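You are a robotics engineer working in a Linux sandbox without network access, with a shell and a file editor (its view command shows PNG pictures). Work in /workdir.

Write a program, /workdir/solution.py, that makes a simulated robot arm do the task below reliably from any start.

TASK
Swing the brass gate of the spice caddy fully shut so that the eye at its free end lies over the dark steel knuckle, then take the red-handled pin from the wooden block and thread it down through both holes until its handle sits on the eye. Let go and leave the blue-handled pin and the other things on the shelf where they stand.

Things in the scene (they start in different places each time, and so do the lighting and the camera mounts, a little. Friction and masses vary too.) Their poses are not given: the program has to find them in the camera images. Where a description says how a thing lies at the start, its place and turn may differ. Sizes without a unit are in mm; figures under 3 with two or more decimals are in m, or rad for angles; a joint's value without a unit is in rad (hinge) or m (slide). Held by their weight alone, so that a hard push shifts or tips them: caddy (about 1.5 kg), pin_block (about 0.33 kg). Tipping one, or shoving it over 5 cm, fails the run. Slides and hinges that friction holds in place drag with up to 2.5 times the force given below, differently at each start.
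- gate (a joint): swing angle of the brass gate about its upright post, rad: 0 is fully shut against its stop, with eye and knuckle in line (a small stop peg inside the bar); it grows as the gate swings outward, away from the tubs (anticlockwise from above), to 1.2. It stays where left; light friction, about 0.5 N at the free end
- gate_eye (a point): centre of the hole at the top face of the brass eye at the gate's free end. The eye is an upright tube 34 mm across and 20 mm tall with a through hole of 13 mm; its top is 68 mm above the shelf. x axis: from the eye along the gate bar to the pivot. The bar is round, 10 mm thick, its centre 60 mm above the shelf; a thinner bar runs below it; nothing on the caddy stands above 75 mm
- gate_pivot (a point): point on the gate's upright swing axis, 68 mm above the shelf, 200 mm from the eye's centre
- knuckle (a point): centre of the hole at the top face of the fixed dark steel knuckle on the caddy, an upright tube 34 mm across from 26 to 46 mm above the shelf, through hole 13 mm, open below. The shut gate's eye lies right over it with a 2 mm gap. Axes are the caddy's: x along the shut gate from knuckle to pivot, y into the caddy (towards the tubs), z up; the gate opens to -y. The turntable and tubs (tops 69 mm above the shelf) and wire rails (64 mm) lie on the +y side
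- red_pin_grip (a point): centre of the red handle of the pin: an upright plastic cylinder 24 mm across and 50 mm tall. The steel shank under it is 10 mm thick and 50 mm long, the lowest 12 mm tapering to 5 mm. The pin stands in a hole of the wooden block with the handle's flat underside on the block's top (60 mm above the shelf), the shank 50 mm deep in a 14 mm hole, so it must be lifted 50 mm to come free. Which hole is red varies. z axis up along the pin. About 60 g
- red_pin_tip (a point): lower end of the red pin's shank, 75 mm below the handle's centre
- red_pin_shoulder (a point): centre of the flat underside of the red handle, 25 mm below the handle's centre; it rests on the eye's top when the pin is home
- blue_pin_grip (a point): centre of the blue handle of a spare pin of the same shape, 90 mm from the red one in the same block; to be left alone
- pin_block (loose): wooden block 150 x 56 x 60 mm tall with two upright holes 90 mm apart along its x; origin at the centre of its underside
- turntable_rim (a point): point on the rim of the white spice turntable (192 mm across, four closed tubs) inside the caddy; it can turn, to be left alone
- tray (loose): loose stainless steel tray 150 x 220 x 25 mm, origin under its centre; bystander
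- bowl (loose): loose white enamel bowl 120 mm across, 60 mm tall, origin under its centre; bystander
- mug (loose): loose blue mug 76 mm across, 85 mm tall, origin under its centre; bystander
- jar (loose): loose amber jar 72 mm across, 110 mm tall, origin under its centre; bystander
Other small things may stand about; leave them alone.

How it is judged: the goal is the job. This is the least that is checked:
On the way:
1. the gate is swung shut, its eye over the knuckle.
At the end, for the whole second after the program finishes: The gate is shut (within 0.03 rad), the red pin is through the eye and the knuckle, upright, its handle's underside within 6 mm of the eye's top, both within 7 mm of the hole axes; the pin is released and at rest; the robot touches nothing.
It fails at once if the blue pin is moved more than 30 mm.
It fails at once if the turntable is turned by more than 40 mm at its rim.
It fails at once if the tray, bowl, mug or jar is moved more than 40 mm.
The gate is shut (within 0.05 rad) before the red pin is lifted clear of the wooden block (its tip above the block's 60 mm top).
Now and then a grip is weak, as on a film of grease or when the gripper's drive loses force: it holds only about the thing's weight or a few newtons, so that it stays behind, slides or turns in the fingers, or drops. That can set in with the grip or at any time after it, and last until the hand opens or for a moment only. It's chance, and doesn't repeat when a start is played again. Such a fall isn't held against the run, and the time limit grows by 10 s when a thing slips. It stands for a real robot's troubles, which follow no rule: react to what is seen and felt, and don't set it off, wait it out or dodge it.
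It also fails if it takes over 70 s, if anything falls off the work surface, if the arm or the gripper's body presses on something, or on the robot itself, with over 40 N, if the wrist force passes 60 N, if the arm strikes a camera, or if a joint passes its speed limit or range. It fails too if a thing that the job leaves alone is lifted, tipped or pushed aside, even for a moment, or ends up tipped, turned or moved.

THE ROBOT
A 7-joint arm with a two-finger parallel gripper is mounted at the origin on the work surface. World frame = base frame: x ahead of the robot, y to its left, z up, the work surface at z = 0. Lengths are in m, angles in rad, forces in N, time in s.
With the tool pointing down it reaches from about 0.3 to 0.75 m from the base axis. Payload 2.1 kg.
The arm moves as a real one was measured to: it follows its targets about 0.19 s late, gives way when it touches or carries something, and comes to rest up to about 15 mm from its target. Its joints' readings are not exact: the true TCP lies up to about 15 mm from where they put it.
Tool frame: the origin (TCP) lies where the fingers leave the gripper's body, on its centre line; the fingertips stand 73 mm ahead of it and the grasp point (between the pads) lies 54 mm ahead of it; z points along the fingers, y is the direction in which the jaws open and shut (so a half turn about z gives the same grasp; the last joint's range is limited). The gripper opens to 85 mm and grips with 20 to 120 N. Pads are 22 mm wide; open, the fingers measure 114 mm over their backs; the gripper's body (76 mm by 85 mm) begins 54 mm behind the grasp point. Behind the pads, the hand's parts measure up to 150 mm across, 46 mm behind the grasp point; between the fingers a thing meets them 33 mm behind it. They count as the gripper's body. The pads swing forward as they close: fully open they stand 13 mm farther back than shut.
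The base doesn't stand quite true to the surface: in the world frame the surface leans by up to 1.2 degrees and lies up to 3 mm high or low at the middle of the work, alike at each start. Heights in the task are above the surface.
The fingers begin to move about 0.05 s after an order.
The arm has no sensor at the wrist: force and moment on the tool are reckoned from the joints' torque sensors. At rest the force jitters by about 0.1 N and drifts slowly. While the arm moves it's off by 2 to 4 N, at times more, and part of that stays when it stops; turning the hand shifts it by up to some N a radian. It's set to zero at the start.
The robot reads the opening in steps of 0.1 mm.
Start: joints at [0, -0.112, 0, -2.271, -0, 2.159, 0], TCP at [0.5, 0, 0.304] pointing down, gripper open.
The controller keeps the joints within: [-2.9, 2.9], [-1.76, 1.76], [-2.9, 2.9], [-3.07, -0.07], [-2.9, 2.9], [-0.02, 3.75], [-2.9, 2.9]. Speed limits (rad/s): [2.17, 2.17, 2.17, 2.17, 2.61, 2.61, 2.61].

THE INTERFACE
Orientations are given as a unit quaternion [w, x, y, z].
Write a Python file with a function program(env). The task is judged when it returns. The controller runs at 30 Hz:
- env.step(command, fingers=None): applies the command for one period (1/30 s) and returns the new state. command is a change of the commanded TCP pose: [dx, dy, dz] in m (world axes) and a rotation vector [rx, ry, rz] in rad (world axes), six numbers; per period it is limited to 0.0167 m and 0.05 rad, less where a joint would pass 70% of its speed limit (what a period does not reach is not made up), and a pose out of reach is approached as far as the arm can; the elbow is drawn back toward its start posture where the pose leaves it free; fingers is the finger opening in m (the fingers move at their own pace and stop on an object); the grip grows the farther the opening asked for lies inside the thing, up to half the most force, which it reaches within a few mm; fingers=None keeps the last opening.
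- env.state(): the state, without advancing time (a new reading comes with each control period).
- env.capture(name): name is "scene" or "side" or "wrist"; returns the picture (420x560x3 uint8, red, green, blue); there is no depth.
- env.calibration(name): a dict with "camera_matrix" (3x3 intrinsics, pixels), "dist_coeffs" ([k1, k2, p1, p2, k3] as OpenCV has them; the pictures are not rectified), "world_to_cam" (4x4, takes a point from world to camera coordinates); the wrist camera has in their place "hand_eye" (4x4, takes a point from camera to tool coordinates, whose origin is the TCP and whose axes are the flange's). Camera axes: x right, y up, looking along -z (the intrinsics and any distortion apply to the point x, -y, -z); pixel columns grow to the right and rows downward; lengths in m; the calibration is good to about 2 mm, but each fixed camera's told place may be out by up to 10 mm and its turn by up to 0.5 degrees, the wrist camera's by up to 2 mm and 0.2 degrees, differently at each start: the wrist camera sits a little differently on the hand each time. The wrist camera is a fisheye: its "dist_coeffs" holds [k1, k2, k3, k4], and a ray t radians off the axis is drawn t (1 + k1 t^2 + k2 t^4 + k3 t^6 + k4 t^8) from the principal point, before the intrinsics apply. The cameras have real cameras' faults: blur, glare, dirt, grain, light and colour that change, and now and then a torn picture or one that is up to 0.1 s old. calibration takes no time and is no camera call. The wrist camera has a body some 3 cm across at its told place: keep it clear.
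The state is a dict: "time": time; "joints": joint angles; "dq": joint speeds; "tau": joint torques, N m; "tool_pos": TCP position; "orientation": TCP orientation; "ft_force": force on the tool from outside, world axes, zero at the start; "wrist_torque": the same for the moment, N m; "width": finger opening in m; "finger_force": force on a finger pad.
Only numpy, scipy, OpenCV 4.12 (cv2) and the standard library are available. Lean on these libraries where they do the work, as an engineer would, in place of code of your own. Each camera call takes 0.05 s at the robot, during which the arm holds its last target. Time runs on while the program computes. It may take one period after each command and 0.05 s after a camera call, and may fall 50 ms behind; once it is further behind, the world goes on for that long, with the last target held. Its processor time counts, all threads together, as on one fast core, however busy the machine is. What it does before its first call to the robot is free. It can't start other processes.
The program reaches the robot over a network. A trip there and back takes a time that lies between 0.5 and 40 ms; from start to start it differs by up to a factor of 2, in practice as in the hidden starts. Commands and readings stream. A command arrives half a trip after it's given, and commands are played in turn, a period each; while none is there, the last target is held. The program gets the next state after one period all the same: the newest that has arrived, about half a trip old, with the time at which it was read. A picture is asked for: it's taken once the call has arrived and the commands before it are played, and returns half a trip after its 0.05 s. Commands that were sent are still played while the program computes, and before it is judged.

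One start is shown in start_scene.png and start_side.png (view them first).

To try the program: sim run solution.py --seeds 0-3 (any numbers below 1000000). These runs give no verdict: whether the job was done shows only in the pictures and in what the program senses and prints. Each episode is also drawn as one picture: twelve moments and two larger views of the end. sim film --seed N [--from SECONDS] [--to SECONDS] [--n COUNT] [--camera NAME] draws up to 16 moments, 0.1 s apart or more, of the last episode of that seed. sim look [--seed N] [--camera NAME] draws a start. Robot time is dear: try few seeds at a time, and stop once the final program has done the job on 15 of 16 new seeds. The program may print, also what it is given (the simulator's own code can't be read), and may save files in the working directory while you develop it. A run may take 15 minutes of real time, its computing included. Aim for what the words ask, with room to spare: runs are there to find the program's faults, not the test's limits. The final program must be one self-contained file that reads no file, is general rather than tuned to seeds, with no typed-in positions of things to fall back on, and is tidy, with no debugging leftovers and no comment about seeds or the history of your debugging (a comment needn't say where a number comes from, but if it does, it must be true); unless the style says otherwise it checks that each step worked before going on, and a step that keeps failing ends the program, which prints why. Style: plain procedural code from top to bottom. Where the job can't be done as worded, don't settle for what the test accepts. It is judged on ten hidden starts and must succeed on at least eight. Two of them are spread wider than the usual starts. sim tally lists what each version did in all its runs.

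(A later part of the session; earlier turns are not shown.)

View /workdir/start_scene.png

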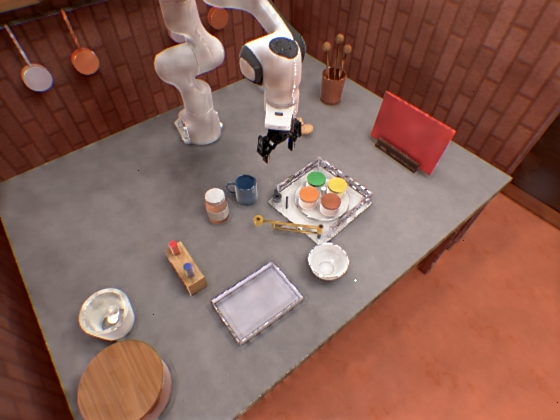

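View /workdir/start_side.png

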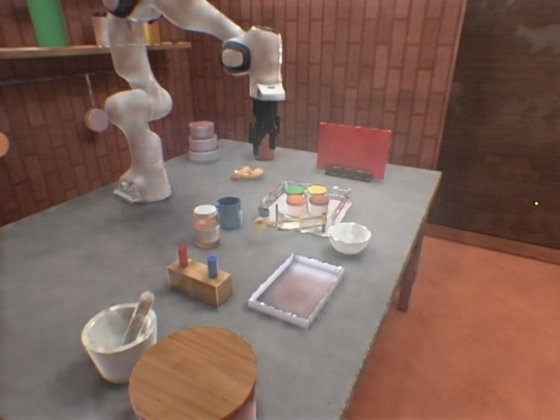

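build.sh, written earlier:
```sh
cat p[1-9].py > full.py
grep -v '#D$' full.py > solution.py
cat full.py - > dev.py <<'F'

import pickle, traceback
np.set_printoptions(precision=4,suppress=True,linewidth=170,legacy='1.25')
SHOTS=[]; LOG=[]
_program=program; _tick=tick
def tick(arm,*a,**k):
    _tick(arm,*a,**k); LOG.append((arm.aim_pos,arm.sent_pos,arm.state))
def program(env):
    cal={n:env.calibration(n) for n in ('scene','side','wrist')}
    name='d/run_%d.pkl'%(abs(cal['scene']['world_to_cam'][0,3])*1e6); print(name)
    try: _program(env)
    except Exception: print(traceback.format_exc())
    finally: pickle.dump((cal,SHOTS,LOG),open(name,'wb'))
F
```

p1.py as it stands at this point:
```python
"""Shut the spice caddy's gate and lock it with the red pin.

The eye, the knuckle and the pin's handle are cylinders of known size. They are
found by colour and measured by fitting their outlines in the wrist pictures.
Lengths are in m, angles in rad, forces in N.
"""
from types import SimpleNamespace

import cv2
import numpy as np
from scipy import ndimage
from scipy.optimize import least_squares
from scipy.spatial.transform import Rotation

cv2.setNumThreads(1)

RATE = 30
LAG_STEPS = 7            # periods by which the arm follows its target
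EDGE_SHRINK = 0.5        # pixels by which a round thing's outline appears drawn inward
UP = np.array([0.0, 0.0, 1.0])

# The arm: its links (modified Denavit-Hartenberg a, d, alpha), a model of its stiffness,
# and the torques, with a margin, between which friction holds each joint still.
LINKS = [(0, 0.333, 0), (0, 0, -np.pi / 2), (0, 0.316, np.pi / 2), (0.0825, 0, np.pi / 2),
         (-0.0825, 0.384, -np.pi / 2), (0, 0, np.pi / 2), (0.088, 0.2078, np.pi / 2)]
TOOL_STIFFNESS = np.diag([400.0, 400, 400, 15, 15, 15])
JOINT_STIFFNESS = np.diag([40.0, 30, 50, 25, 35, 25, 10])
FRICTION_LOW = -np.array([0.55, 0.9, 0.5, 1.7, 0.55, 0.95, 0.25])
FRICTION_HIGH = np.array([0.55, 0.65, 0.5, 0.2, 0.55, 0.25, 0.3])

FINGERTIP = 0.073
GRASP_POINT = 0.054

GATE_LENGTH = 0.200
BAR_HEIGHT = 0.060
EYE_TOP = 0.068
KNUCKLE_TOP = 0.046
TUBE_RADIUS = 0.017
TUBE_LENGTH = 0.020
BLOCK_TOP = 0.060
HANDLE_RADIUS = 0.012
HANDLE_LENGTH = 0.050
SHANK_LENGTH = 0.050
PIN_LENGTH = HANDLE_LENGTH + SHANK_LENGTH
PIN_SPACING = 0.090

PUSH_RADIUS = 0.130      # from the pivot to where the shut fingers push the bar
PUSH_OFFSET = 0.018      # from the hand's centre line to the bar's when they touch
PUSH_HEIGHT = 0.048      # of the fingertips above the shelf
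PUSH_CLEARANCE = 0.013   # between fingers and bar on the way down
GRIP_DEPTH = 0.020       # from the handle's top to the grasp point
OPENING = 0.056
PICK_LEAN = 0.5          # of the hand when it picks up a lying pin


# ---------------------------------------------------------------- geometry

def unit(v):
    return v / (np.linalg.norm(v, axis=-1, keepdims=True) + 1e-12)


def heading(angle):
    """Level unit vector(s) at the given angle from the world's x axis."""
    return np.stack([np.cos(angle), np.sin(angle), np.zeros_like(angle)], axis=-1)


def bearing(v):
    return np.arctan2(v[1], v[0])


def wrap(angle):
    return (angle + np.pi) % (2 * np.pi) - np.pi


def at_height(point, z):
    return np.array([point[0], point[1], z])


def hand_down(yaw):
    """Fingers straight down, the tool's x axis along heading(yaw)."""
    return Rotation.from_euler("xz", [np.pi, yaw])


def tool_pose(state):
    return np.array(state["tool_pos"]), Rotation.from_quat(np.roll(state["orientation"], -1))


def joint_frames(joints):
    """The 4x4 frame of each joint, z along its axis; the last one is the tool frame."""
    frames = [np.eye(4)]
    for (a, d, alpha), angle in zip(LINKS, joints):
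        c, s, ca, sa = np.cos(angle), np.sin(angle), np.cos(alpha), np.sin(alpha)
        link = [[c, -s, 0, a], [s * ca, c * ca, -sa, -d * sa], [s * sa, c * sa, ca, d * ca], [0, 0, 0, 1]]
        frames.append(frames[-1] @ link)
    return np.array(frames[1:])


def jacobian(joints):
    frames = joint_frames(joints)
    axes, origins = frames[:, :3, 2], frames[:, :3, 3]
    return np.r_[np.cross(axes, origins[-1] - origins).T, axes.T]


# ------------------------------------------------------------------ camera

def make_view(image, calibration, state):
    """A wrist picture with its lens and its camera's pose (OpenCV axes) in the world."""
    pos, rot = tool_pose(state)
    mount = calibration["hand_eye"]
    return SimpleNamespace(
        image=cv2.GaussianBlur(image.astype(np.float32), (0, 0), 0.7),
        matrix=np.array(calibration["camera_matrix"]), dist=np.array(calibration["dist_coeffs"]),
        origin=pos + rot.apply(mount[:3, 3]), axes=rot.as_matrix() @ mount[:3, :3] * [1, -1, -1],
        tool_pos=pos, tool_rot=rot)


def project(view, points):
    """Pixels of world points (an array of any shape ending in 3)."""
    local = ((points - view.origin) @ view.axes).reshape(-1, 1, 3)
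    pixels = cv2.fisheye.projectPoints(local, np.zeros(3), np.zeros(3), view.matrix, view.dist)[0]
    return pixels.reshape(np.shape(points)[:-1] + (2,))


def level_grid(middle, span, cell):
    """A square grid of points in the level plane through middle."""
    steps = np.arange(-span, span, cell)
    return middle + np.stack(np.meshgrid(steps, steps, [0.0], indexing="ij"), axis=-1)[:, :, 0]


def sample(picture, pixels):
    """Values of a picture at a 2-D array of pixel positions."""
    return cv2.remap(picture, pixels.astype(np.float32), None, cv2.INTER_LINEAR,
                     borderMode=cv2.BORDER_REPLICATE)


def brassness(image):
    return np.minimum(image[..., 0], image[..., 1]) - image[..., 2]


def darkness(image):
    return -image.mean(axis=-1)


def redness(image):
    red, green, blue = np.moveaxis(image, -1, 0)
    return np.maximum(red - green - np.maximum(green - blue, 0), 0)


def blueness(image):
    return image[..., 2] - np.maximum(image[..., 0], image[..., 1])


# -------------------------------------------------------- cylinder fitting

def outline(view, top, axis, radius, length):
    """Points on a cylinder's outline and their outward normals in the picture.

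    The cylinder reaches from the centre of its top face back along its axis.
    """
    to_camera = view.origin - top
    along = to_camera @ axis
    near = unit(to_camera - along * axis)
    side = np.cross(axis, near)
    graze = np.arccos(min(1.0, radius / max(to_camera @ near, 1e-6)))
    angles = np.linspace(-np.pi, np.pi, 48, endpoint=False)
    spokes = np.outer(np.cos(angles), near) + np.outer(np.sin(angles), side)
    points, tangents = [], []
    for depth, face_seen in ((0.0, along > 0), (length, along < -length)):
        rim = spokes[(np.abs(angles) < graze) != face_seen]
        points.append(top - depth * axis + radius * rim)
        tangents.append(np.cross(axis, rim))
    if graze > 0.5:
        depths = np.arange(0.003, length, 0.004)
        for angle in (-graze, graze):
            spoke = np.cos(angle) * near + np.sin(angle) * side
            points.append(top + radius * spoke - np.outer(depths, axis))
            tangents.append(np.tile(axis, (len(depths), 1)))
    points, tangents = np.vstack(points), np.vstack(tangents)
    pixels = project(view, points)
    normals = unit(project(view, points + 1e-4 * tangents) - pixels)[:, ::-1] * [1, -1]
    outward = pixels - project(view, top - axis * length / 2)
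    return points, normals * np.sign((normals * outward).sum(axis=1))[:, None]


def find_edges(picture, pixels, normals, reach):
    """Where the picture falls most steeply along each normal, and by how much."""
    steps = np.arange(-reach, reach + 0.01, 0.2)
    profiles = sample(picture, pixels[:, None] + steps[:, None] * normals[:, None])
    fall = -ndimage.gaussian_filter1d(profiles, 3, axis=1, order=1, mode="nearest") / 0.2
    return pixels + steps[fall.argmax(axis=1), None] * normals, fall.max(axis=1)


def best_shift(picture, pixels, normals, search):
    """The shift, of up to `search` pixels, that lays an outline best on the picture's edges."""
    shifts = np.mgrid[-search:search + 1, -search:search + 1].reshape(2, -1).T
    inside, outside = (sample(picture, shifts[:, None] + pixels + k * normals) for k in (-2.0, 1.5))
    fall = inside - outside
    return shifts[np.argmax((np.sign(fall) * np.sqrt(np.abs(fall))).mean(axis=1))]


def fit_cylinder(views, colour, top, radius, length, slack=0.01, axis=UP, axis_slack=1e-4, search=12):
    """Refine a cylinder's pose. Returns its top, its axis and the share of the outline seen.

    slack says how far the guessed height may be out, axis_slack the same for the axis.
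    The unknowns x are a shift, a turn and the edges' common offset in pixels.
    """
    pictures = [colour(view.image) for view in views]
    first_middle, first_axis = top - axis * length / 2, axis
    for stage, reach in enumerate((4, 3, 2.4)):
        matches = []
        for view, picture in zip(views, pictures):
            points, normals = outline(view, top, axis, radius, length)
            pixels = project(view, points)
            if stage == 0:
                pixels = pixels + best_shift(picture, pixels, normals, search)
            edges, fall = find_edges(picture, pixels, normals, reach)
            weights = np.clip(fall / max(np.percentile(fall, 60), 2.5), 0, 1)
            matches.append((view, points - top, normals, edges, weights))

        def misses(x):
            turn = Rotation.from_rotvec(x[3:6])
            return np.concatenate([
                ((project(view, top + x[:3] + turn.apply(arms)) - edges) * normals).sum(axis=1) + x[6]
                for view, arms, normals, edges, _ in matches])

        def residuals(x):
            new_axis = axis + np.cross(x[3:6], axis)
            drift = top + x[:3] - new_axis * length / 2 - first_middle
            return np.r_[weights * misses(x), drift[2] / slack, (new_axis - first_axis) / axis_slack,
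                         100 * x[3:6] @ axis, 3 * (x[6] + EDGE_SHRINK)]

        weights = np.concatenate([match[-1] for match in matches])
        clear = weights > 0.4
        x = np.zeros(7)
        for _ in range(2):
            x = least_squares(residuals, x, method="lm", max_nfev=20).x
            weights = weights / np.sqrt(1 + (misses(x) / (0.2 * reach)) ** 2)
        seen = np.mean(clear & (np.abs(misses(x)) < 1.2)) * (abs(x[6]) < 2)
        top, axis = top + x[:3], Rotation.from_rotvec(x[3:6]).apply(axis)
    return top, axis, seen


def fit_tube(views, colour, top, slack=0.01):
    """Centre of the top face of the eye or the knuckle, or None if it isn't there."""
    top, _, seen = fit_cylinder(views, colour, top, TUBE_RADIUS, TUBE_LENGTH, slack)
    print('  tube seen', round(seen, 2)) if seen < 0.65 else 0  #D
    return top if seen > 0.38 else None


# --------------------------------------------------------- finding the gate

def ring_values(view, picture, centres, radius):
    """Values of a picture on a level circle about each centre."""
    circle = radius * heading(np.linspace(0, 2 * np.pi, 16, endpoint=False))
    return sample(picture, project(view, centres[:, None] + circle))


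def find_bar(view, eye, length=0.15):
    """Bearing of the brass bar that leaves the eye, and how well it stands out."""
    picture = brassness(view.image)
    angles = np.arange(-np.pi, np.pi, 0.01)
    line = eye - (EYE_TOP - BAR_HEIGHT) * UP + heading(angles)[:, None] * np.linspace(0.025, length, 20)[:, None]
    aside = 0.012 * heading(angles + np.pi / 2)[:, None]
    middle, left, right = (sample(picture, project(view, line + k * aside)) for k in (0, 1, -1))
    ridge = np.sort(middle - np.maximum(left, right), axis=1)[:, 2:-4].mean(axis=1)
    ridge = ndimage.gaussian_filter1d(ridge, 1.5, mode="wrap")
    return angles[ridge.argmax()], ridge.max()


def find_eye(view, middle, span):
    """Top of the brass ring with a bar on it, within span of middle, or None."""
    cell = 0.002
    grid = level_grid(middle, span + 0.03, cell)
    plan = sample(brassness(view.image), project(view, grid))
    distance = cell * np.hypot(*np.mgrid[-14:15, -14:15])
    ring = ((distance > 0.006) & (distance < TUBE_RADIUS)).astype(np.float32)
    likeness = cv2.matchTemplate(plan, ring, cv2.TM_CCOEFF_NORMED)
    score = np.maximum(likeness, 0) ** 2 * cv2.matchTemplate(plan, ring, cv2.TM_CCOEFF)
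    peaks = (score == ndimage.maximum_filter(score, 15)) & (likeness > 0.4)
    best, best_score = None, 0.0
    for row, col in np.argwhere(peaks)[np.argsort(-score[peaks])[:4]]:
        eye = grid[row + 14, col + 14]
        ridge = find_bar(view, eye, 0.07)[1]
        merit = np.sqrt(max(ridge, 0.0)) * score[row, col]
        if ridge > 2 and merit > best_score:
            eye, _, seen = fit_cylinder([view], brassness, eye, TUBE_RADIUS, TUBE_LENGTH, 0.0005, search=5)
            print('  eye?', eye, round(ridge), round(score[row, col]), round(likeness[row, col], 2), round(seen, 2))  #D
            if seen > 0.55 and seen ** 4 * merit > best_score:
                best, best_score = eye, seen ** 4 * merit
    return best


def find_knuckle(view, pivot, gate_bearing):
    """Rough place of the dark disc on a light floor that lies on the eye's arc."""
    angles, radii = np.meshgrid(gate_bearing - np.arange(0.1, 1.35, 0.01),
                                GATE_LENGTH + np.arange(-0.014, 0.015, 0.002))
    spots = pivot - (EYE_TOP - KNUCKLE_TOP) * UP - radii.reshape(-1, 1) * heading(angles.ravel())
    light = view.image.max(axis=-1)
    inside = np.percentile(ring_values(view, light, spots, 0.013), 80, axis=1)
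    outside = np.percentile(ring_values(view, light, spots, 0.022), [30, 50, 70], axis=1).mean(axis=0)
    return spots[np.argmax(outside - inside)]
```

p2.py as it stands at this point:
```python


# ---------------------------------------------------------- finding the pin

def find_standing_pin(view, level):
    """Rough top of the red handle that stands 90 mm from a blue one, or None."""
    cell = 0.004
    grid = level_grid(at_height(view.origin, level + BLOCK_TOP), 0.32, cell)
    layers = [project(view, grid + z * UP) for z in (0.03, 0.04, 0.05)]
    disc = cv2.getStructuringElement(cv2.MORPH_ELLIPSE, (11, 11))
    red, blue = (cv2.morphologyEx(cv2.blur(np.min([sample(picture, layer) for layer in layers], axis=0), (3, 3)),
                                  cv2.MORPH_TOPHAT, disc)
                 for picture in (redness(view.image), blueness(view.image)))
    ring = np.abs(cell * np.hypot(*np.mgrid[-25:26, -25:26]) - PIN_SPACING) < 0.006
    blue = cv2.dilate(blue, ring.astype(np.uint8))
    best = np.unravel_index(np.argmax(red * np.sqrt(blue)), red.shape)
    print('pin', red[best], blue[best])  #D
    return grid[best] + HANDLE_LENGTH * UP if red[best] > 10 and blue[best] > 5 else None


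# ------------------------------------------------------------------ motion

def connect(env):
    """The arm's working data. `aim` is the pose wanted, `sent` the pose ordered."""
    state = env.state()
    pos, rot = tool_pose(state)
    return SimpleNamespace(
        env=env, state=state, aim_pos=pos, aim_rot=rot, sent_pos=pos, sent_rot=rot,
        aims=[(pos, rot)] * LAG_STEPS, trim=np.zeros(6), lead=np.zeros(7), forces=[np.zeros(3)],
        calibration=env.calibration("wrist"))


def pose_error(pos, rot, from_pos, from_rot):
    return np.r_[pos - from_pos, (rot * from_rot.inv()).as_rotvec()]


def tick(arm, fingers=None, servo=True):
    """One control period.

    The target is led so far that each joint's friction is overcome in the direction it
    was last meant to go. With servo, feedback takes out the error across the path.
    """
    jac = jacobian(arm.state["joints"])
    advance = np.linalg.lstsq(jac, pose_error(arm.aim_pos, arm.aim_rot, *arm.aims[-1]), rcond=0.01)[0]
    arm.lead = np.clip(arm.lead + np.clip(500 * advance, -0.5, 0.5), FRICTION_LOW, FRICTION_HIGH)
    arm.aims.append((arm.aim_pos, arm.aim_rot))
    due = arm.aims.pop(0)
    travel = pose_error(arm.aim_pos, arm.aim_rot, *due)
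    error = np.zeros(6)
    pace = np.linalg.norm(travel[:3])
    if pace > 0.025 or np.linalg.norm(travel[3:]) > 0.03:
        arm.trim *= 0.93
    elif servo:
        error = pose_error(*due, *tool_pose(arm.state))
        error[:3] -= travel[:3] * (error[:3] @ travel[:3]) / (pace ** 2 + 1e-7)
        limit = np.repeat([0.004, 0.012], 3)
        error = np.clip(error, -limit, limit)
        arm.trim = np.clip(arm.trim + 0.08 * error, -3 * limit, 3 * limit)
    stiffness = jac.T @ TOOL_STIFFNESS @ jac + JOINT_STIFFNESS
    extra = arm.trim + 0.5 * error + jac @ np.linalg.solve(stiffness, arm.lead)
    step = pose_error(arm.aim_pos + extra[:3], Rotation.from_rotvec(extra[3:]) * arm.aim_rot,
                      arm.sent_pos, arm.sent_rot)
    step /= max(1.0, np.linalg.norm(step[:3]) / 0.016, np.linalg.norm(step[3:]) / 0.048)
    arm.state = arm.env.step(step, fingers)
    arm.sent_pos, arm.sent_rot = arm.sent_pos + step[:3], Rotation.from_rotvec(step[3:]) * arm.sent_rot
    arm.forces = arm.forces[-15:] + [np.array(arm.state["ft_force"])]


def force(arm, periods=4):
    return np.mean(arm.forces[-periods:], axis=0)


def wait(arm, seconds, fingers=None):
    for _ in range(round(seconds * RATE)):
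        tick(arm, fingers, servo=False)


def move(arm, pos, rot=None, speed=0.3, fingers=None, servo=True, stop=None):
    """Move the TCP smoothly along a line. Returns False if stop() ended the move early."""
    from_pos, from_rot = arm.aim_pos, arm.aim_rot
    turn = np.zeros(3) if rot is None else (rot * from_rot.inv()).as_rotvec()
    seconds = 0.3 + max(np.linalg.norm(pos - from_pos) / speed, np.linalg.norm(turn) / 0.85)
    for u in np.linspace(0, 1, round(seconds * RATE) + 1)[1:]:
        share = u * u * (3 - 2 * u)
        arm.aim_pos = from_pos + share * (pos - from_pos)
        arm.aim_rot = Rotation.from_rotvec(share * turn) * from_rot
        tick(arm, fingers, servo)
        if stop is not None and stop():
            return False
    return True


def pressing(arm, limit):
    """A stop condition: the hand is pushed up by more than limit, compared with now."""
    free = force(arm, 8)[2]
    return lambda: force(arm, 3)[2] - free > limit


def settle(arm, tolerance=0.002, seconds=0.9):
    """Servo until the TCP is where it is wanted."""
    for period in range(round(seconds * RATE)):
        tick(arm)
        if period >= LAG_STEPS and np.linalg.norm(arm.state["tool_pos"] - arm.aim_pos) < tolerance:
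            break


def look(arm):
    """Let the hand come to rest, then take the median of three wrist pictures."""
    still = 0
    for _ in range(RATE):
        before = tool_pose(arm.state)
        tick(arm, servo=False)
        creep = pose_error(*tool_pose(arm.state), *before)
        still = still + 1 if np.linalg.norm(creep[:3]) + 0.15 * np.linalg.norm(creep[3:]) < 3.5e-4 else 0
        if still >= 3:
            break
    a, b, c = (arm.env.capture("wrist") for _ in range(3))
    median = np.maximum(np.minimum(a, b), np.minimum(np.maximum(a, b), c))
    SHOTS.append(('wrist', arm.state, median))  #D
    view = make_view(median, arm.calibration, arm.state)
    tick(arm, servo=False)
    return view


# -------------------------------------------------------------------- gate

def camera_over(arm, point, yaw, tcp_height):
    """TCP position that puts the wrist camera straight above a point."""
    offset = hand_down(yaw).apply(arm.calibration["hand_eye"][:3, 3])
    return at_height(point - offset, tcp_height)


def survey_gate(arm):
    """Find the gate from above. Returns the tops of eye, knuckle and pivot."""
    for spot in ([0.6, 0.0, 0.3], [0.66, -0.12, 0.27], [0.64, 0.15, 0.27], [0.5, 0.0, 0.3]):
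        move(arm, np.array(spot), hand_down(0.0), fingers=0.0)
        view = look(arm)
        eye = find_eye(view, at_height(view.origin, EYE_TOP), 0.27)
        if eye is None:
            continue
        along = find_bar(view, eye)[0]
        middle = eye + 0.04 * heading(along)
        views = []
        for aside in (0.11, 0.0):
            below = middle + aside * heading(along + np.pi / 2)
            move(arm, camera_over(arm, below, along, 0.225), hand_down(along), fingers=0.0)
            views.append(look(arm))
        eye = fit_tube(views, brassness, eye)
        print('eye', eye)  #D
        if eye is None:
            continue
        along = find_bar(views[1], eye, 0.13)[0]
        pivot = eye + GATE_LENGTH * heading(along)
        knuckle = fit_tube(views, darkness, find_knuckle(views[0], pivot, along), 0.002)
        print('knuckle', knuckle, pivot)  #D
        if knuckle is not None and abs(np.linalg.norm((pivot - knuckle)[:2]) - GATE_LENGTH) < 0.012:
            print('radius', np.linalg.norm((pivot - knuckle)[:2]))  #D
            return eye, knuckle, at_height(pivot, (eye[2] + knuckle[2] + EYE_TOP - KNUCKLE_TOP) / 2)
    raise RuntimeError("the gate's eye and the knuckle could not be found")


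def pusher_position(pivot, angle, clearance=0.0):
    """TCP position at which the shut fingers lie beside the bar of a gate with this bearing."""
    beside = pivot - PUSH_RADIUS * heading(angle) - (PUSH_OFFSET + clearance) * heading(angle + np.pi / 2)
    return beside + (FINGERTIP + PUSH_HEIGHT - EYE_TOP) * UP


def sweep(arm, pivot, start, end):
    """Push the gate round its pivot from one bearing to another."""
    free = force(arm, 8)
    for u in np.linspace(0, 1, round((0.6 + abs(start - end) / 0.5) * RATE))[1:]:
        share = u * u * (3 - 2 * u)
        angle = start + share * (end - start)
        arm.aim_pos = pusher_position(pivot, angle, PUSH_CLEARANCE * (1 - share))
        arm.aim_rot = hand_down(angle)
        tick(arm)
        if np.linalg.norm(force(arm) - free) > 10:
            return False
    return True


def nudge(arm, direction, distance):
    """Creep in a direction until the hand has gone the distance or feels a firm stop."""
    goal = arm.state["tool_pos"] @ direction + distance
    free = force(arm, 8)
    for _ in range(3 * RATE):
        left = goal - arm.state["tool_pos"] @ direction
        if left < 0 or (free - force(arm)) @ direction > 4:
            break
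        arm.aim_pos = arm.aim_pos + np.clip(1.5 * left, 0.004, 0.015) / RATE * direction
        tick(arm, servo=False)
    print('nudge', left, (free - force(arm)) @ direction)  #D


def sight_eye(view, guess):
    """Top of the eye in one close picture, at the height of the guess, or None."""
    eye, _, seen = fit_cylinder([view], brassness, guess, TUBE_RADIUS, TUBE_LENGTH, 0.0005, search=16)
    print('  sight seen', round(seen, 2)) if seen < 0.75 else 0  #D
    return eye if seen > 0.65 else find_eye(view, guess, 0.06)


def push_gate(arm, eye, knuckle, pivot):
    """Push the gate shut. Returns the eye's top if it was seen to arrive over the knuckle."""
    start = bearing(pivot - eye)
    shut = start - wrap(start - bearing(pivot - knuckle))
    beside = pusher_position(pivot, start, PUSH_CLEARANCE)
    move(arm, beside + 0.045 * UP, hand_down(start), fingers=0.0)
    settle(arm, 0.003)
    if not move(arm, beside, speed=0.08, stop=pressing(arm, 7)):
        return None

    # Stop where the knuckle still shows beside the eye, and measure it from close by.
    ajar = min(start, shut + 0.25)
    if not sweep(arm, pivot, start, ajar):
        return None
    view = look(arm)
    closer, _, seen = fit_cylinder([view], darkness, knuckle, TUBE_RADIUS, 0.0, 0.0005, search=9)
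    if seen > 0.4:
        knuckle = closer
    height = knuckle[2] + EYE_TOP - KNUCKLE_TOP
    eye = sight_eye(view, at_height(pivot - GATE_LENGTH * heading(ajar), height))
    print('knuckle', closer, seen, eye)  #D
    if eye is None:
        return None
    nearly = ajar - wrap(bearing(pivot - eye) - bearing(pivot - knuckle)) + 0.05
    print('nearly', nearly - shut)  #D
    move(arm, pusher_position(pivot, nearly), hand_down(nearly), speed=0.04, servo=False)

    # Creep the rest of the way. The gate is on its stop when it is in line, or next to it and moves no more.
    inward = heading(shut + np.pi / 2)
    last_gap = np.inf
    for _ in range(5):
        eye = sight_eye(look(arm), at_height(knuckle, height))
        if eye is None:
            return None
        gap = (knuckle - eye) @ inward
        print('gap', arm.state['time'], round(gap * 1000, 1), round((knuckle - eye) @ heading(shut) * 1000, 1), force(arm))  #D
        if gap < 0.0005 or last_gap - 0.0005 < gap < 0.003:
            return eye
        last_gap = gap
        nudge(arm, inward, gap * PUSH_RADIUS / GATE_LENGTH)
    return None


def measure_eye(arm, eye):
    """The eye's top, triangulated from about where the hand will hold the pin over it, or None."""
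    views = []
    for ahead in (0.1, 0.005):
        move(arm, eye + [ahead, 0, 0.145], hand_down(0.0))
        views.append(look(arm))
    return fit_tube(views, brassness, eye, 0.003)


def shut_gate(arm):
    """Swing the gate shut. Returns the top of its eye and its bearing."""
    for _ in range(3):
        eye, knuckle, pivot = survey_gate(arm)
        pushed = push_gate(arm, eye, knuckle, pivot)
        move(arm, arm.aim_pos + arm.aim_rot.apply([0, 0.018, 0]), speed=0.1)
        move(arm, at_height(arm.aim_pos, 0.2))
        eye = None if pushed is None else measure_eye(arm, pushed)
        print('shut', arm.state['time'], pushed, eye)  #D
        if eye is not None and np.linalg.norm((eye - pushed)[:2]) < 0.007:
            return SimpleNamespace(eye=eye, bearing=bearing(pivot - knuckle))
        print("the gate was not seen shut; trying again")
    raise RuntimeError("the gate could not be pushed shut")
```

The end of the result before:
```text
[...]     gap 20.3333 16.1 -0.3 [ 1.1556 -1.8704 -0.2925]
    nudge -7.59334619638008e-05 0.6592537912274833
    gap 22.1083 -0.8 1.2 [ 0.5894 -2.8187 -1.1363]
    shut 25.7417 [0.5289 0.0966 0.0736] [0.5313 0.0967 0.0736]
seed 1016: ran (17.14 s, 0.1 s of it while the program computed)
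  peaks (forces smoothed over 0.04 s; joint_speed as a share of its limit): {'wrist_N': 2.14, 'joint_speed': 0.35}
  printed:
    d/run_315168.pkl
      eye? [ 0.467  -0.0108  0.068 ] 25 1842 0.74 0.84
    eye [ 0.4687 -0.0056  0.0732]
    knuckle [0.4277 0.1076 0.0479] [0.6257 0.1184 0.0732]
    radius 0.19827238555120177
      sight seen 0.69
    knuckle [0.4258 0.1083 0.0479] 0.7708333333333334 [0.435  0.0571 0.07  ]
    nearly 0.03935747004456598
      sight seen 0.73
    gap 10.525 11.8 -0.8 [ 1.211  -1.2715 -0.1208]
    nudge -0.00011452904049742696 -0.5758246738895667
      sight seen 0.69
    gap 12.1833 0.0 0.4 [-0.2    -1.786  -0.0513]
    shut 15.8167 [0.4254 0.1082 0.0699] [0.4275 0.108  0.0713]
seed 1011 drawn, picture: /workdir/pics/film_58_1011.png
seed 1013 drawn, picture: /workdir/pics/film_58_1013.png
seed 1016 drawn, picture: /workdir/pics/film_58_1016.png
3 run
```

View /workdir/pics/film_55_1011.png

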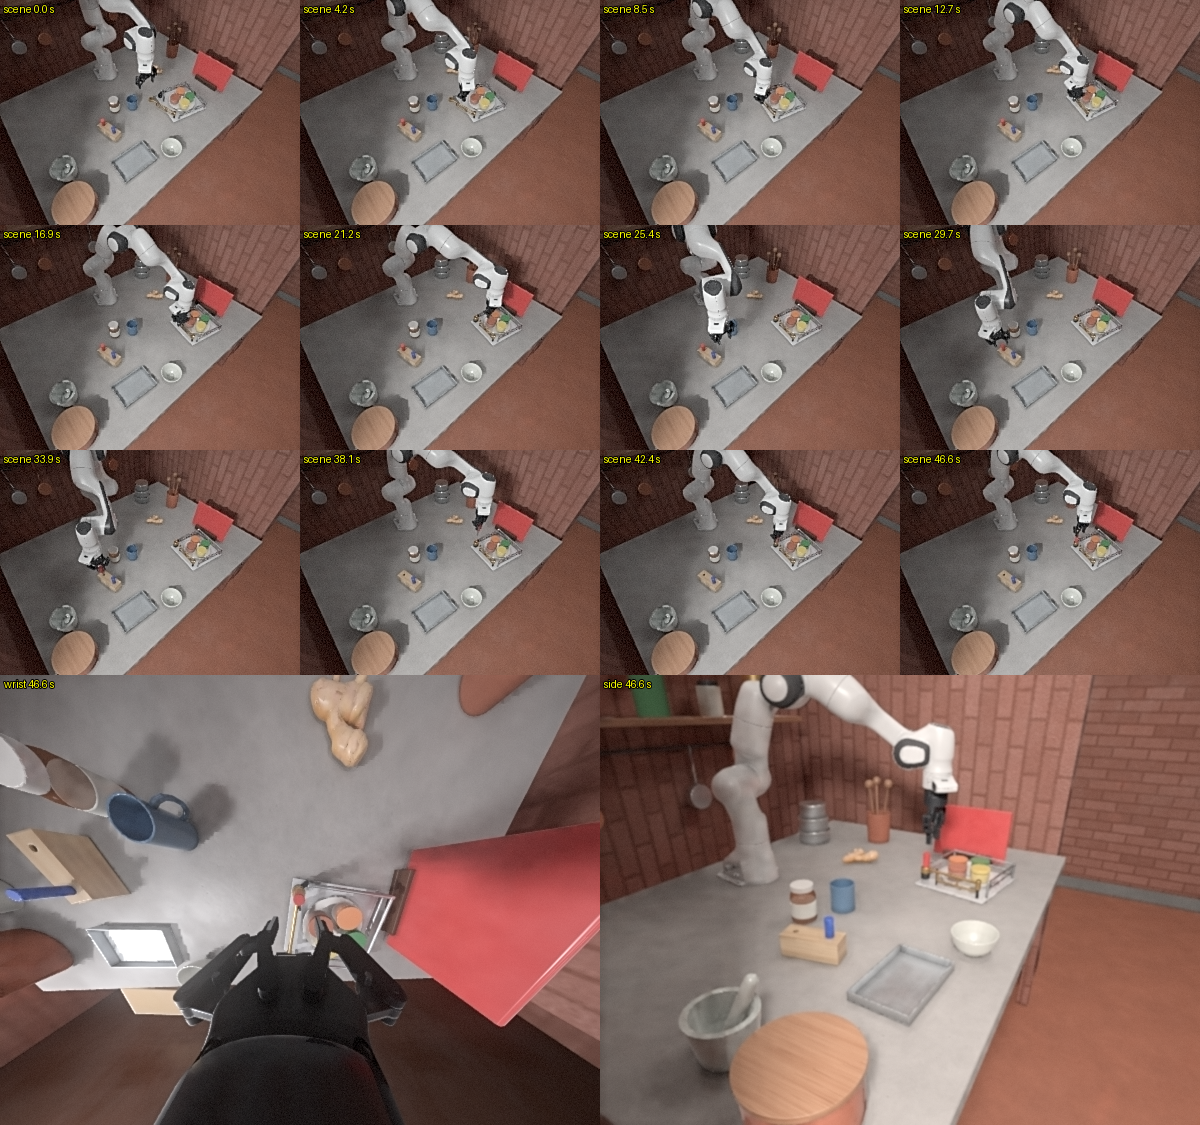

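```bash
cd /workdir; python - <<'E'
import pickle,cv2,numpy as np
R=[]
for n in (348541,350515,315168):
    cal,shots,log=pickle.load(open(f'd/run_{n}.pkl','rb'))
    R.append(np.hstack([cv2.resize(shots[i][2][100:290,170:420,::-1],None,fx=2,fy=2,interpolation=cv2.INTER_CUBIC) for i in range(4)]))
cv2.imwrite('m.png',np.vstack(R))
E
```

View /workdir/m.png

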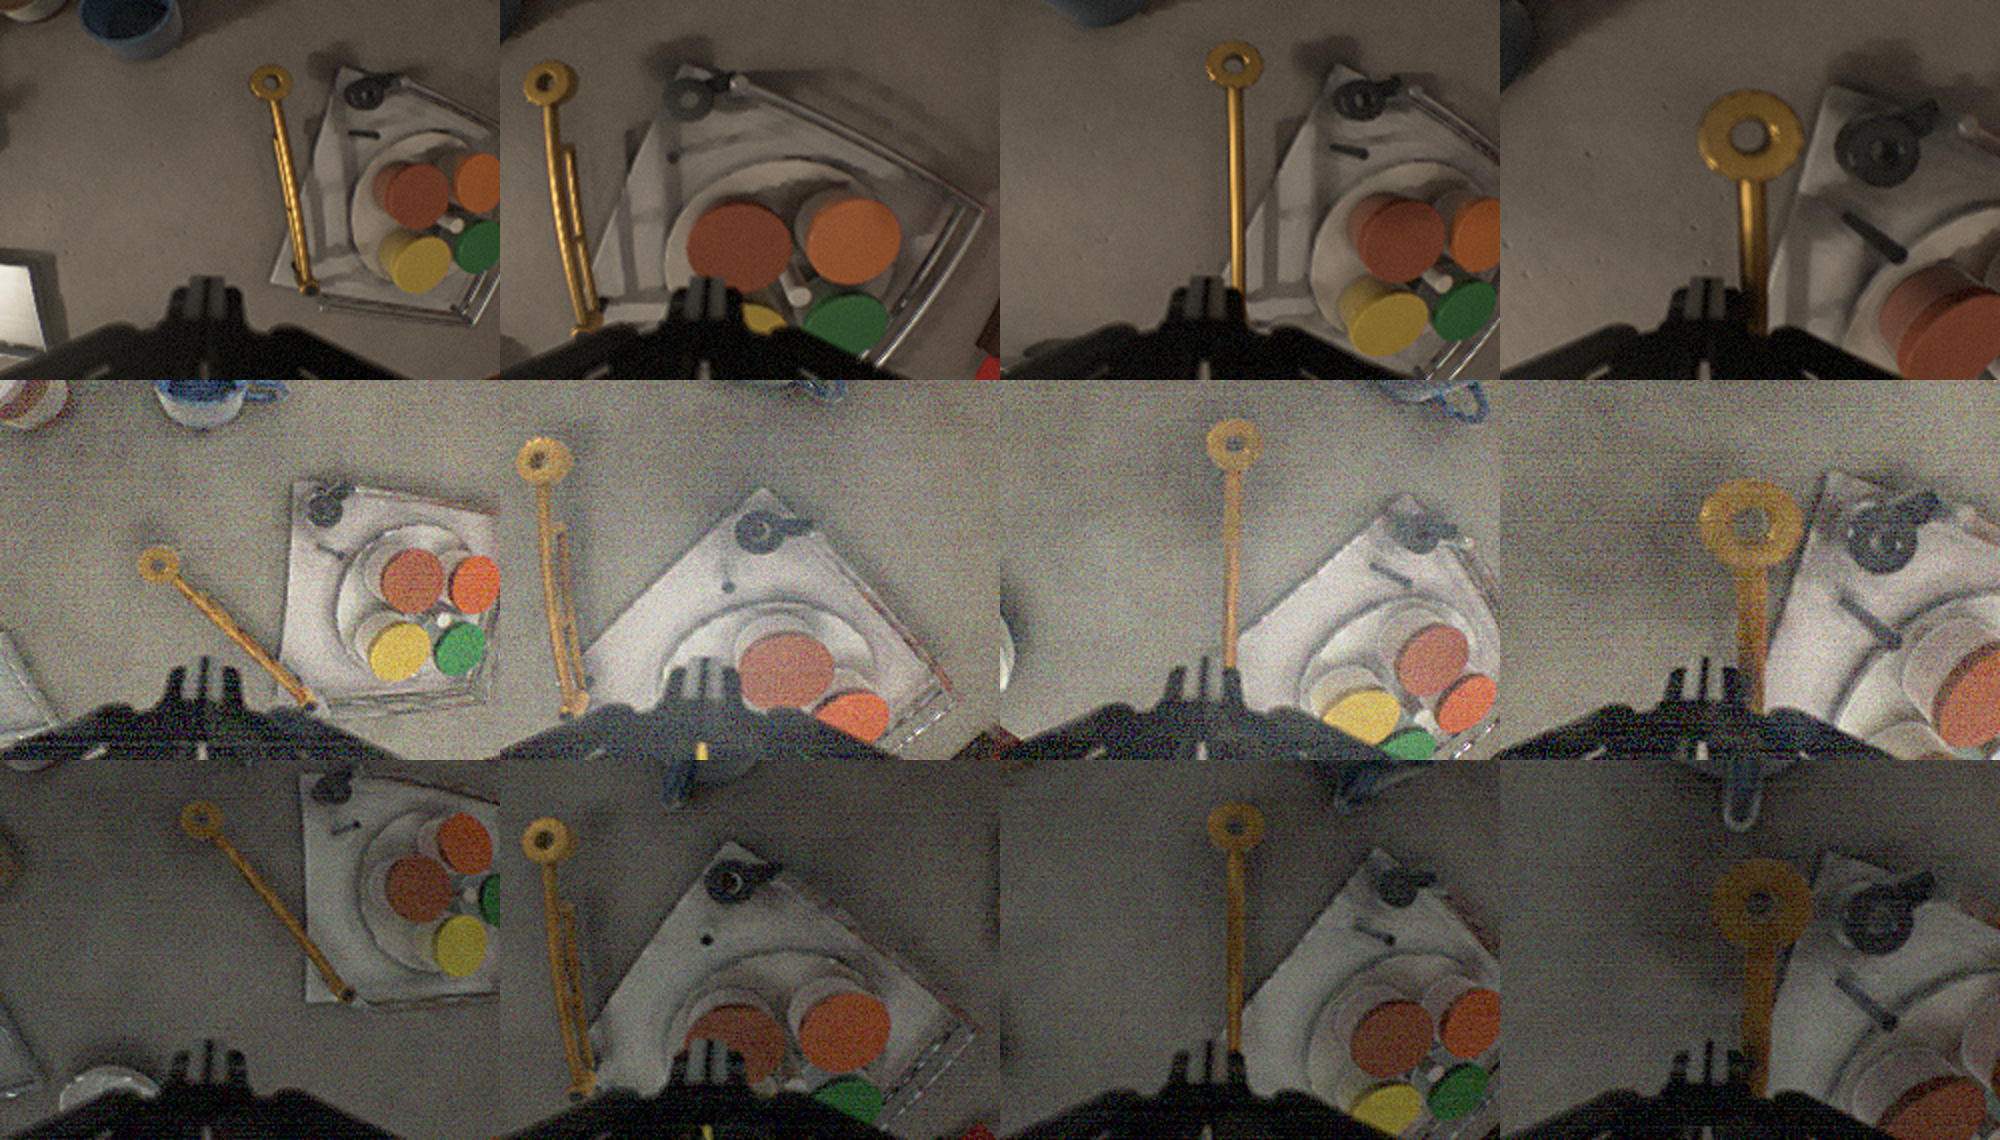

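```bash
cd /workdir; python - <<'E'
s=open('p1.py').read()
s=s.replace('''    pictures = [colour(view.image) for view in views]
''','''    sizes = [view.matrix[0, 0] * radius / np.linalg.norm(top - view.origin) for view in views]
    pictures = [cv2.GaussianBlur(colour(view.image), (0, 0), size / 16) for view, size in zip(views, sizes)]
''').replace("np.percentile(fall, 60), 2.5)","np.percentile(fall, 60), 2.0)")
a=s.index("def find_knuckle")
s=s[:a]+'''def find_knuckle(views, pivot, gate_bearing):
    """Rough place of the dark disc on a light floor that lies on the eye's arc, or None if in doubt."""
    angles, radii = np.meshgrid(gate_bearing - np.arange(0.1, 1.3, 0.01),
                                GATE_LENGTH + np.arange(-0.008, 0.009, 0.002))
    spots = pivot - (EYE_TOP - KNUCKLE_TOP) * UP - radii.reshape(-1, 1) * heading(angles.ravel())
    score = np.zeros(len(spots))
    for view in views:
        light = np.log(view.image.mean(axis=-1) + 20)
        inside = np.percentile(ring_values(view, light, spots, 0.012), 80, axis=1)
        outside = np.percentile(ring_values(view, light, spots, 0.023), [30, 50, 70], axis=1).mean(axis=0)
        score += outside - inside
    best = np.argmax(score)
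    rival = score[np.linalg.norm(spots - spots[best], axis=1) > 0.02].max()
    print('  knuckle score', round(score[best], 2), round(rival, 2))  #D
    return spots[best] if score[best] > max(2 * rival, 0.2) else None
'''
open('p1.py','w').write(s)
E
sh build.sh; cat > t10.py <<'E'
from dev import *
import glob,io,contextlib
for f in sorted(glob.glob('d/run*')):
    cal,shots,log=pickle.load(open(f,'rb'))
    if '355922' in f: shots=shots[3:]
    V=[make_view(s[2],cal[s[0]],s[1]) for s in shots[:5]]
    o=io.StringIO()
    with contextlib.redirect_stdout(o):
        e=fit_tube(V[1:3],brassness,find_eye(V[0],at_height(V[0].origin,.068),.27)); b=find_bar(V[2],e,.13)[0]; p=e+.2*heading(b)
        k=find_knuckle(V[:3],p,b)
    k2,_,s=fit_cylinder(V[1:3],darkness,k,.017,.02,.002,search=6); k3,_,s3=fit_cylinder(V[3:4],darkness,k2,.017,0,.0005,search=9); sh=bearing(p-k2)
    se=[round(fit_cylinder([v],brassness,at_height(p-.2*heading(sh+a),k2[2]+.022),.017,.02,.0005,search=16)[2],2) for v,a in ((V[3],.25),(V[4],.04))]
    false=max(fit_cylinder([V[3]],brassness,k2+.022*UP+d,.017,.02,.0005,search=16)[2] for d in ([-.06,0,0],[-.05,-.1,0],[0,.06,0]))
    L=[l for l in log if shots[2][1]['time']<l[2]['time']<shots[3][1]['time']]; z=L[-1][0][2]; i0=next(i for i,l in enumerate(L) if abs(l[0][2]-z)<1e-6)
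    F=np.array([l[2]['ft_force'] for l in L]); free=F[i0-7:i0+1].mean(0)
    res=max((F[i-3:i+1].mean(0)-free)@tool_pose(L[i][2])[1].apply([0,1,0]) for i in range(i0,len(L)))
    print(f[6:12],o.getvalue().split('score')[-1].strip(),'|',round(s,2),round(s3,2),((k2-k)[:2]*1e3).round(1),((k3-k2)[:2]*1e3).round(1),'eye',se,round(false,2),'F',round(res,1))
E
python t10.py
```

```text
297984 1.42 0.06 | 0.72 0.71 [-0.7  2.7] [-2.3  0.3] eye [0.92, 0.94] 0.24 F 1.7
305746 1.19 0.03 | 0.76 0.69 [-1.   3.7] [-1.6 -1.2] eye [0.94, 0.92] 0.34 F 2.3
315168 1.0 0.13 | 0.71 0.79 [-0.2  3. ] [-2.   0.5] eye [0.83, 0.92] 0.55 F 2.4
316959 1.76 0.24 | 0.85 0.35 [0.5 2.8] [-1.8 -3.1] eye [0.94, 0.9] 0.33 F 4.4
335053 1.18 0.58 | 0.76 0.48 [0.9 0.8] [-1.5 -1.7] eye [0.98, 0.98] 0.24 F 2.8
335807 0.81 0.09 | 0.54 0.73 [-1.1  2.7] [-0.8  1.1] eye [0.94, 0.94] 0.22 F 3.9
336440 1.12 0.01 | 0.69 0.69 [-0.7  2.5] [-1.6  0.4] eye [0.92, 0.92] 0.22 F 3.1
339969 0.93 0.09 | 0.75 0.69 [0.9 1.5] [-2.5  2.7] eye [0.94, 0.94] 0.1 F 2.5
340328 0.38 0.01 | 0.68 0.54 [-0.7  3.7] [-1.5  2.7] eye [0.9, 0.96] 0.09 F 2.1
343074 1.09 0.16 | 0.66 0.71 [0.3 1. ] [-2.6  1.2] eye [0.92, 0.94] 0.16 F 4.0
347725 1.15 0.2 | 0.73 0.71 [-1.4  2.5] [-2.1  1. ] eye [0.94, 0.94] 0.26 F 2.5
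348541 1.07 0.31 | 0.78 0.54 [0.9 3.2] [-1.1  1.6] eye [0.94, 0.94] 0.1 F 1.7
350515 0.76 0.04 | 0.71 0.69 [-0.  3.] [-2.4 -0.1] eye [0.85, 0.59] 0.53 F 3.5
350813 1.83 0.21 | 0.69 0.71 [-1.9  1.1] [-1.9  1.9] eye [0.94, 0.94] 0.34 F 1.9
355922 0.95 0.13 | 0.72 0.85 [-1.6  1.2] [-1.5 -0.3] eye [0.92, 0.9] 0.22 F 3.2
356935 1.31 0.13 | 0.65 0.77 [1.1 2.2] [-1.9  1.9] eye [0.92, 0.92] 0.17 F 2.3
358177 1.28 0.24 | 0.71 0.69 [-1.3 -0.6] [-1.4  2.2] eye [0.94, 0.94] 0.24 F 3.6
360091 1.53 0.37 | 0.68 0.5 [-0.2  1.3] [-1.7  0.2] eye [0.94, 0.92] 0.22 F 2.4
365853 0.85 0.12 | 0.6 0.71 [ 2.  -0.2] [-2.8  0.5] eye [0.92, 0.92] 0.29 F 2.3
366354 0.83 0.09 | 0.58 0.67 [-0.1  2.3] [-2.6  0.4] eye [0.92, 0.94] 0.24 F 3.8
368230 0.36 0.01 | 0.72 0.62 [-1.7  3. ] [-1.3  1. ] eye [0.92, 0.92] 0.24 F 3.7
368418 1.47 0.21 | 0.77 0.62 [-0.7  0.9] [-2.9  2. ] eye [0.94, 0.94] 0.28 F 2.7
369887 1.08 0.19 | 0.65 0.69 [-0.4  2. ] [-2.4  0.7] eye [0.92, 0.92] 0.22 F 3.5
370652 1.19 0.32 | 0.72 0.69 [-1.7  0.3] [-1.2  2.4] eye [0.94, 0.92] 0.33 F 2.4
371990 0.27 0.04 | 0.81 0.71 [-2.   1.8] [-1.3 -0.1] eye [0.96, 0.92] 0.24 F 4.7
376236 1.31 0.16 | 0.75 0.71 [-3.8  0.1] [-1.9  1.2] eye [0.94, 0.94] 0.19 F 3.0
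385720 0.82 0.1 | 0.53 0.71 [0.7 1. ] [-1.9  1. ] eye [0.88, 0.94] 0.5 F 2.0
```

```bash
cd /workdir; python - <<'E'
s=open('p1.py').read()
s=s.replace("    score = np.zeros(len(spots))\n","    contrasts = []\n").replace('''        score += outside - inside
''','''        contrasts.append(outside - inside)
    score = np.sum(contrasts, axis=0) - np.max(contrasts, axis=0)  # a shadow can match in one view only
''').replace("max(2 * rival, 0.2)","max(2 * rival, 0.06)").replace("return top if seen > 0.38 else None","return top if seen > 0.42 else None")
s=s.replace("# a shadow can match in one view only","# a shadow may match well in a single view")
open('p1.py','w').write(s)
s=open('p2.py').read()
s=s.replace('''        knuckle = fit_tube(views, darkness, find_knuckle(views[0], pivot, along), 0.002)
''','''        knuckle = find_knuckle([view] + views, pivot, along)
        knuckle = None if knuckle is None else fit_tube(views, darkness, knuckle, 0.002)
''')
s=s.replace('''from one bearing to another."""''','''from one bearing to another. Returns False if it meets a stop."""''')
s=s.replace("        if np.linalg.norm(force(arm) - free) > 10:","        if (free - force(arm, 6)) @ heading(angle + np.pi / 2) > 6.5:")
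s=s.replace("    if seen > 0.4:\n        knuckle","    if ajar > shut + 0.17 and seen > 0.45 and np.linalg.norm(closer - knuckle) < 0.007:\n        knuckle")
s=s.replace('''            return eye
        last_gap = gap''','''            return eye
        if gap > 0.025:
            return None
        last_gap = gap''')
a=s.index('    return fit_tube(views, brassness, eye, 0.003)')
s=s[:a]+'''    eye = sight_eye(views[0], eye)
    return None if eye is None else fit_tube(views, brassness, eye, 0.003)


def shut_gate(arm):
    """Swing the gate shut. Returns the top of its eye and its bearing."""
    gap = np.inf
    for _ in range(3):
        if gap > 2.5 * TUBE_RADIUS:  # any nearer, the eye hides the knuckle and the last survey must serve
            eye, knuckle, pivot = survey_gate(arm)
        pushed = push_gate(arm, eye, knuckle, pivot)
        move(arm, arm.aim_pos + arm.aim_rot.apply([0, 0.018, 0]), speed=0.1)
        move(arm, at_height(arm.aim_pos, 0.2))
        shut_eye, tolerance = (knuckle + (EYE_TOP - KNUCKLE_TOP) * UP, 0.003) if pushed is None else (pushed, 0.006)
        eye = measure_eye(arm, shut_eye)
        gap = np.inf if eye is None else np.linalg.norm((eye - shut_eye)[:2])
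        print('shut', arm.state['time'], pushed, eye, gap)  #D
        if gap < tolerance:
            return SimpleNamespace(eye=eye, bearing=bearing(pivot - knuckle))
        print("the gate was not seen shut; trying again")
    raise RuntimeError("the gate could not be pushed shut")
'''
open('p2.py','w').write(s)
E
sh build.sh; python t10.py | cut -c1-30 | paste - - -
cat dev.py - > probe.py <<'E'
_nudge=nudge; N=[0]
def nudge(arm,d,x):
    N[0]+=1
    if N[0]>5: _nudge(arm,d,x)
def _program(env):
    shut_gate(connect(env))
E
sim run probe.py --seeds 1013; sim run dev.py --seeds 1011 | grep -v entry
```

```text
297984 0.92 0.02 | 0.72 0.71 [	305746 0.77 0.02 | 0.76 0.69 [	315168 0.58 0.07 | 0.71 0.79 [
316959 1.07 0.07 | 0.85 0.35 [		
seed 1013: ran (27.65 s, 0.15 s of it while the program computed)
  peaks (forces smoothed over 0.04 s; joint_speed as a share of its limit): {'wrist_N': 3.19, 'joint_speed': 0.37}
  printed:
    d/run_350515.pkl
      eye? [ 0.5827 -0.047   0.068 ] 41 2377 0.72 0.91
    eye [ 0.5823 -0.043   0.0748]
      knuckle score 0.39 0.03
    knuckle [0.5322 0.0969 0.0504] [0.7315 0.0902 0.0748]
    radius 0.1994477178863664
    knuckle [0.5298 0.0964 0.0504] 0.6666666666666666 [0.5369 0.0389 0.0723]
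    nearly 0.011536180465091486
    gap 10.8083 11.3 0.2 [ 1.0365 -2.4142 -0.7454]
    gap 11.175 11.2 0.4 [ 1.2892 -3.0821 -1.6205]
    gap 11.5417 11.2 0.2 [ 1.4639 -2.8397 -1.7553]
    gap 11.9167 11.1 -0.0 [ 1.5288 -2.8666 -1.8274]
    gap 12.2917 11.2 0.1 [ 1.3779 -2.8242 -1.5716]
    shut 15.9667 None [0.5316 0.0845 0.0733] 0.012404224977647645
    the gate was not seen shut; trying again
    knuckle [0.5293 0.0979 0.0503] 0.5 [0.5297 0.0864 0.0723]
    nearly 0.05967980335325836
    gap 20.1 10.9 2.4 [-0.6218 -1.8892 -0.4778]
    nudge -2.5218922064251803e-05 2.14790407528416
    gap 22.675 -0.4 3.0 [ 0.1744 -4.3057 -0.5172]
    shut 26.2833 [0.5292 0.0974 0.0722] [0.5313 0.0969 0.074 ] 0.0021828487046053244
seed 1013 drawn, picture: /workdir/pics/film_59_1013.png
1 run
seed 1011: ran (38.26 s, 0.07 s of it while the program computed)
  peaks (forces smoothed over 0.04 s; joint_speed as a share of its limit): {'wrist_N': 6.92, 'joint_speed': 0.35}
  printed:
    d/run_348541.pkl
      eye? [0.4884 0.0443 0.068 ] 60 1726 0.76 0.91
    eye [0.4898 0.0458 0.0698]
      knuckle score 0.61 0.2
    knuckle [0.4915 0.1369 0.0451] [0.6862 0.0833 0.0698]
    radius 0.20199460135360195
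    knuckle [0.4905 0.1382 0.0452] 0.5416666666666666 [0.4845 0.0813 0.0672]
    nearly 0.01652286160809141
    gap 10.325 13.6 -0.5 [-1.1292 -1.6895 -0.8174]
    nudge -2.847059543442665e-05 2.3182755630469942
    gap 12.0167 0.2 0.5 [-0.298  -4.3411  0.2409]
    shut 15.775 [0.49   0.1382 0.0671] [0.4926 0.1379 0.0709] 0.0026937384590768323
    pin 68.09397 84.099525
    handle [ 0.449  -0.3212  0.1216] 1.0
    handle [ 0.4489 -0.3205  0.1216] 1.0
    grip 24.4833 0.022686 58.68002235889435 [-0.0004 -0.0002  0.034 ]
    FORCEFALL 24.5833 13.375275582075119 0.023598
    held 1.4 0.065 0.2 3.4
    held 1.4 0.062 0.8 4.02
    eye 31.1417 [0.4937 0.138  0.0709] [-0.2688 -1.0113 -0.161 ]
    lowered 34.2417 [-2.1302  0.055   5.7942] 60.379425287246704 [-0.0001  0.0006 -0.0478]
    FORCEFALL 34.675 0.0 0.02508
    handle [0.491  0.1384 0.1233] 1.0
    FINAL 36.9333 [-0.0017  0.0005  0.0024]
    done: the red pin sits on the shut gate's eye (seen [-1.7  0.5  2.4] mm from its place)
seed 1011 drawn, picture: /workdir/pics/film_60_1011.png
1 run
Traceback (most recent call last):
  File "/workdir/t10.py", line 11, in <module>
    k2,_,s=fit_cylinder(V[1:3],darkness,k,.017,.02,.002,search=6); k3,_,s3=fit_cylinder(V[3:4],darkness,k2,.017,0,.0005,search=9); sh=bearing(p-k2)
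           ~~~~~~~~~~~~^^^^^^^^^^^^^^^^^^^^^^^^^^^^^^^^^^^^^^^^^^
  File "/workdir/dev.py", line 207, in fit_cylinder
    sizes = [view.matrix[0, 0] * radius / np.linalg.norm(top - view.origin) for view in views]
                                                         ~~~~^~~~~~~~~~~~~
TypeError: unsupported operand type(s) for -: 'NoneType' and 'float'
```

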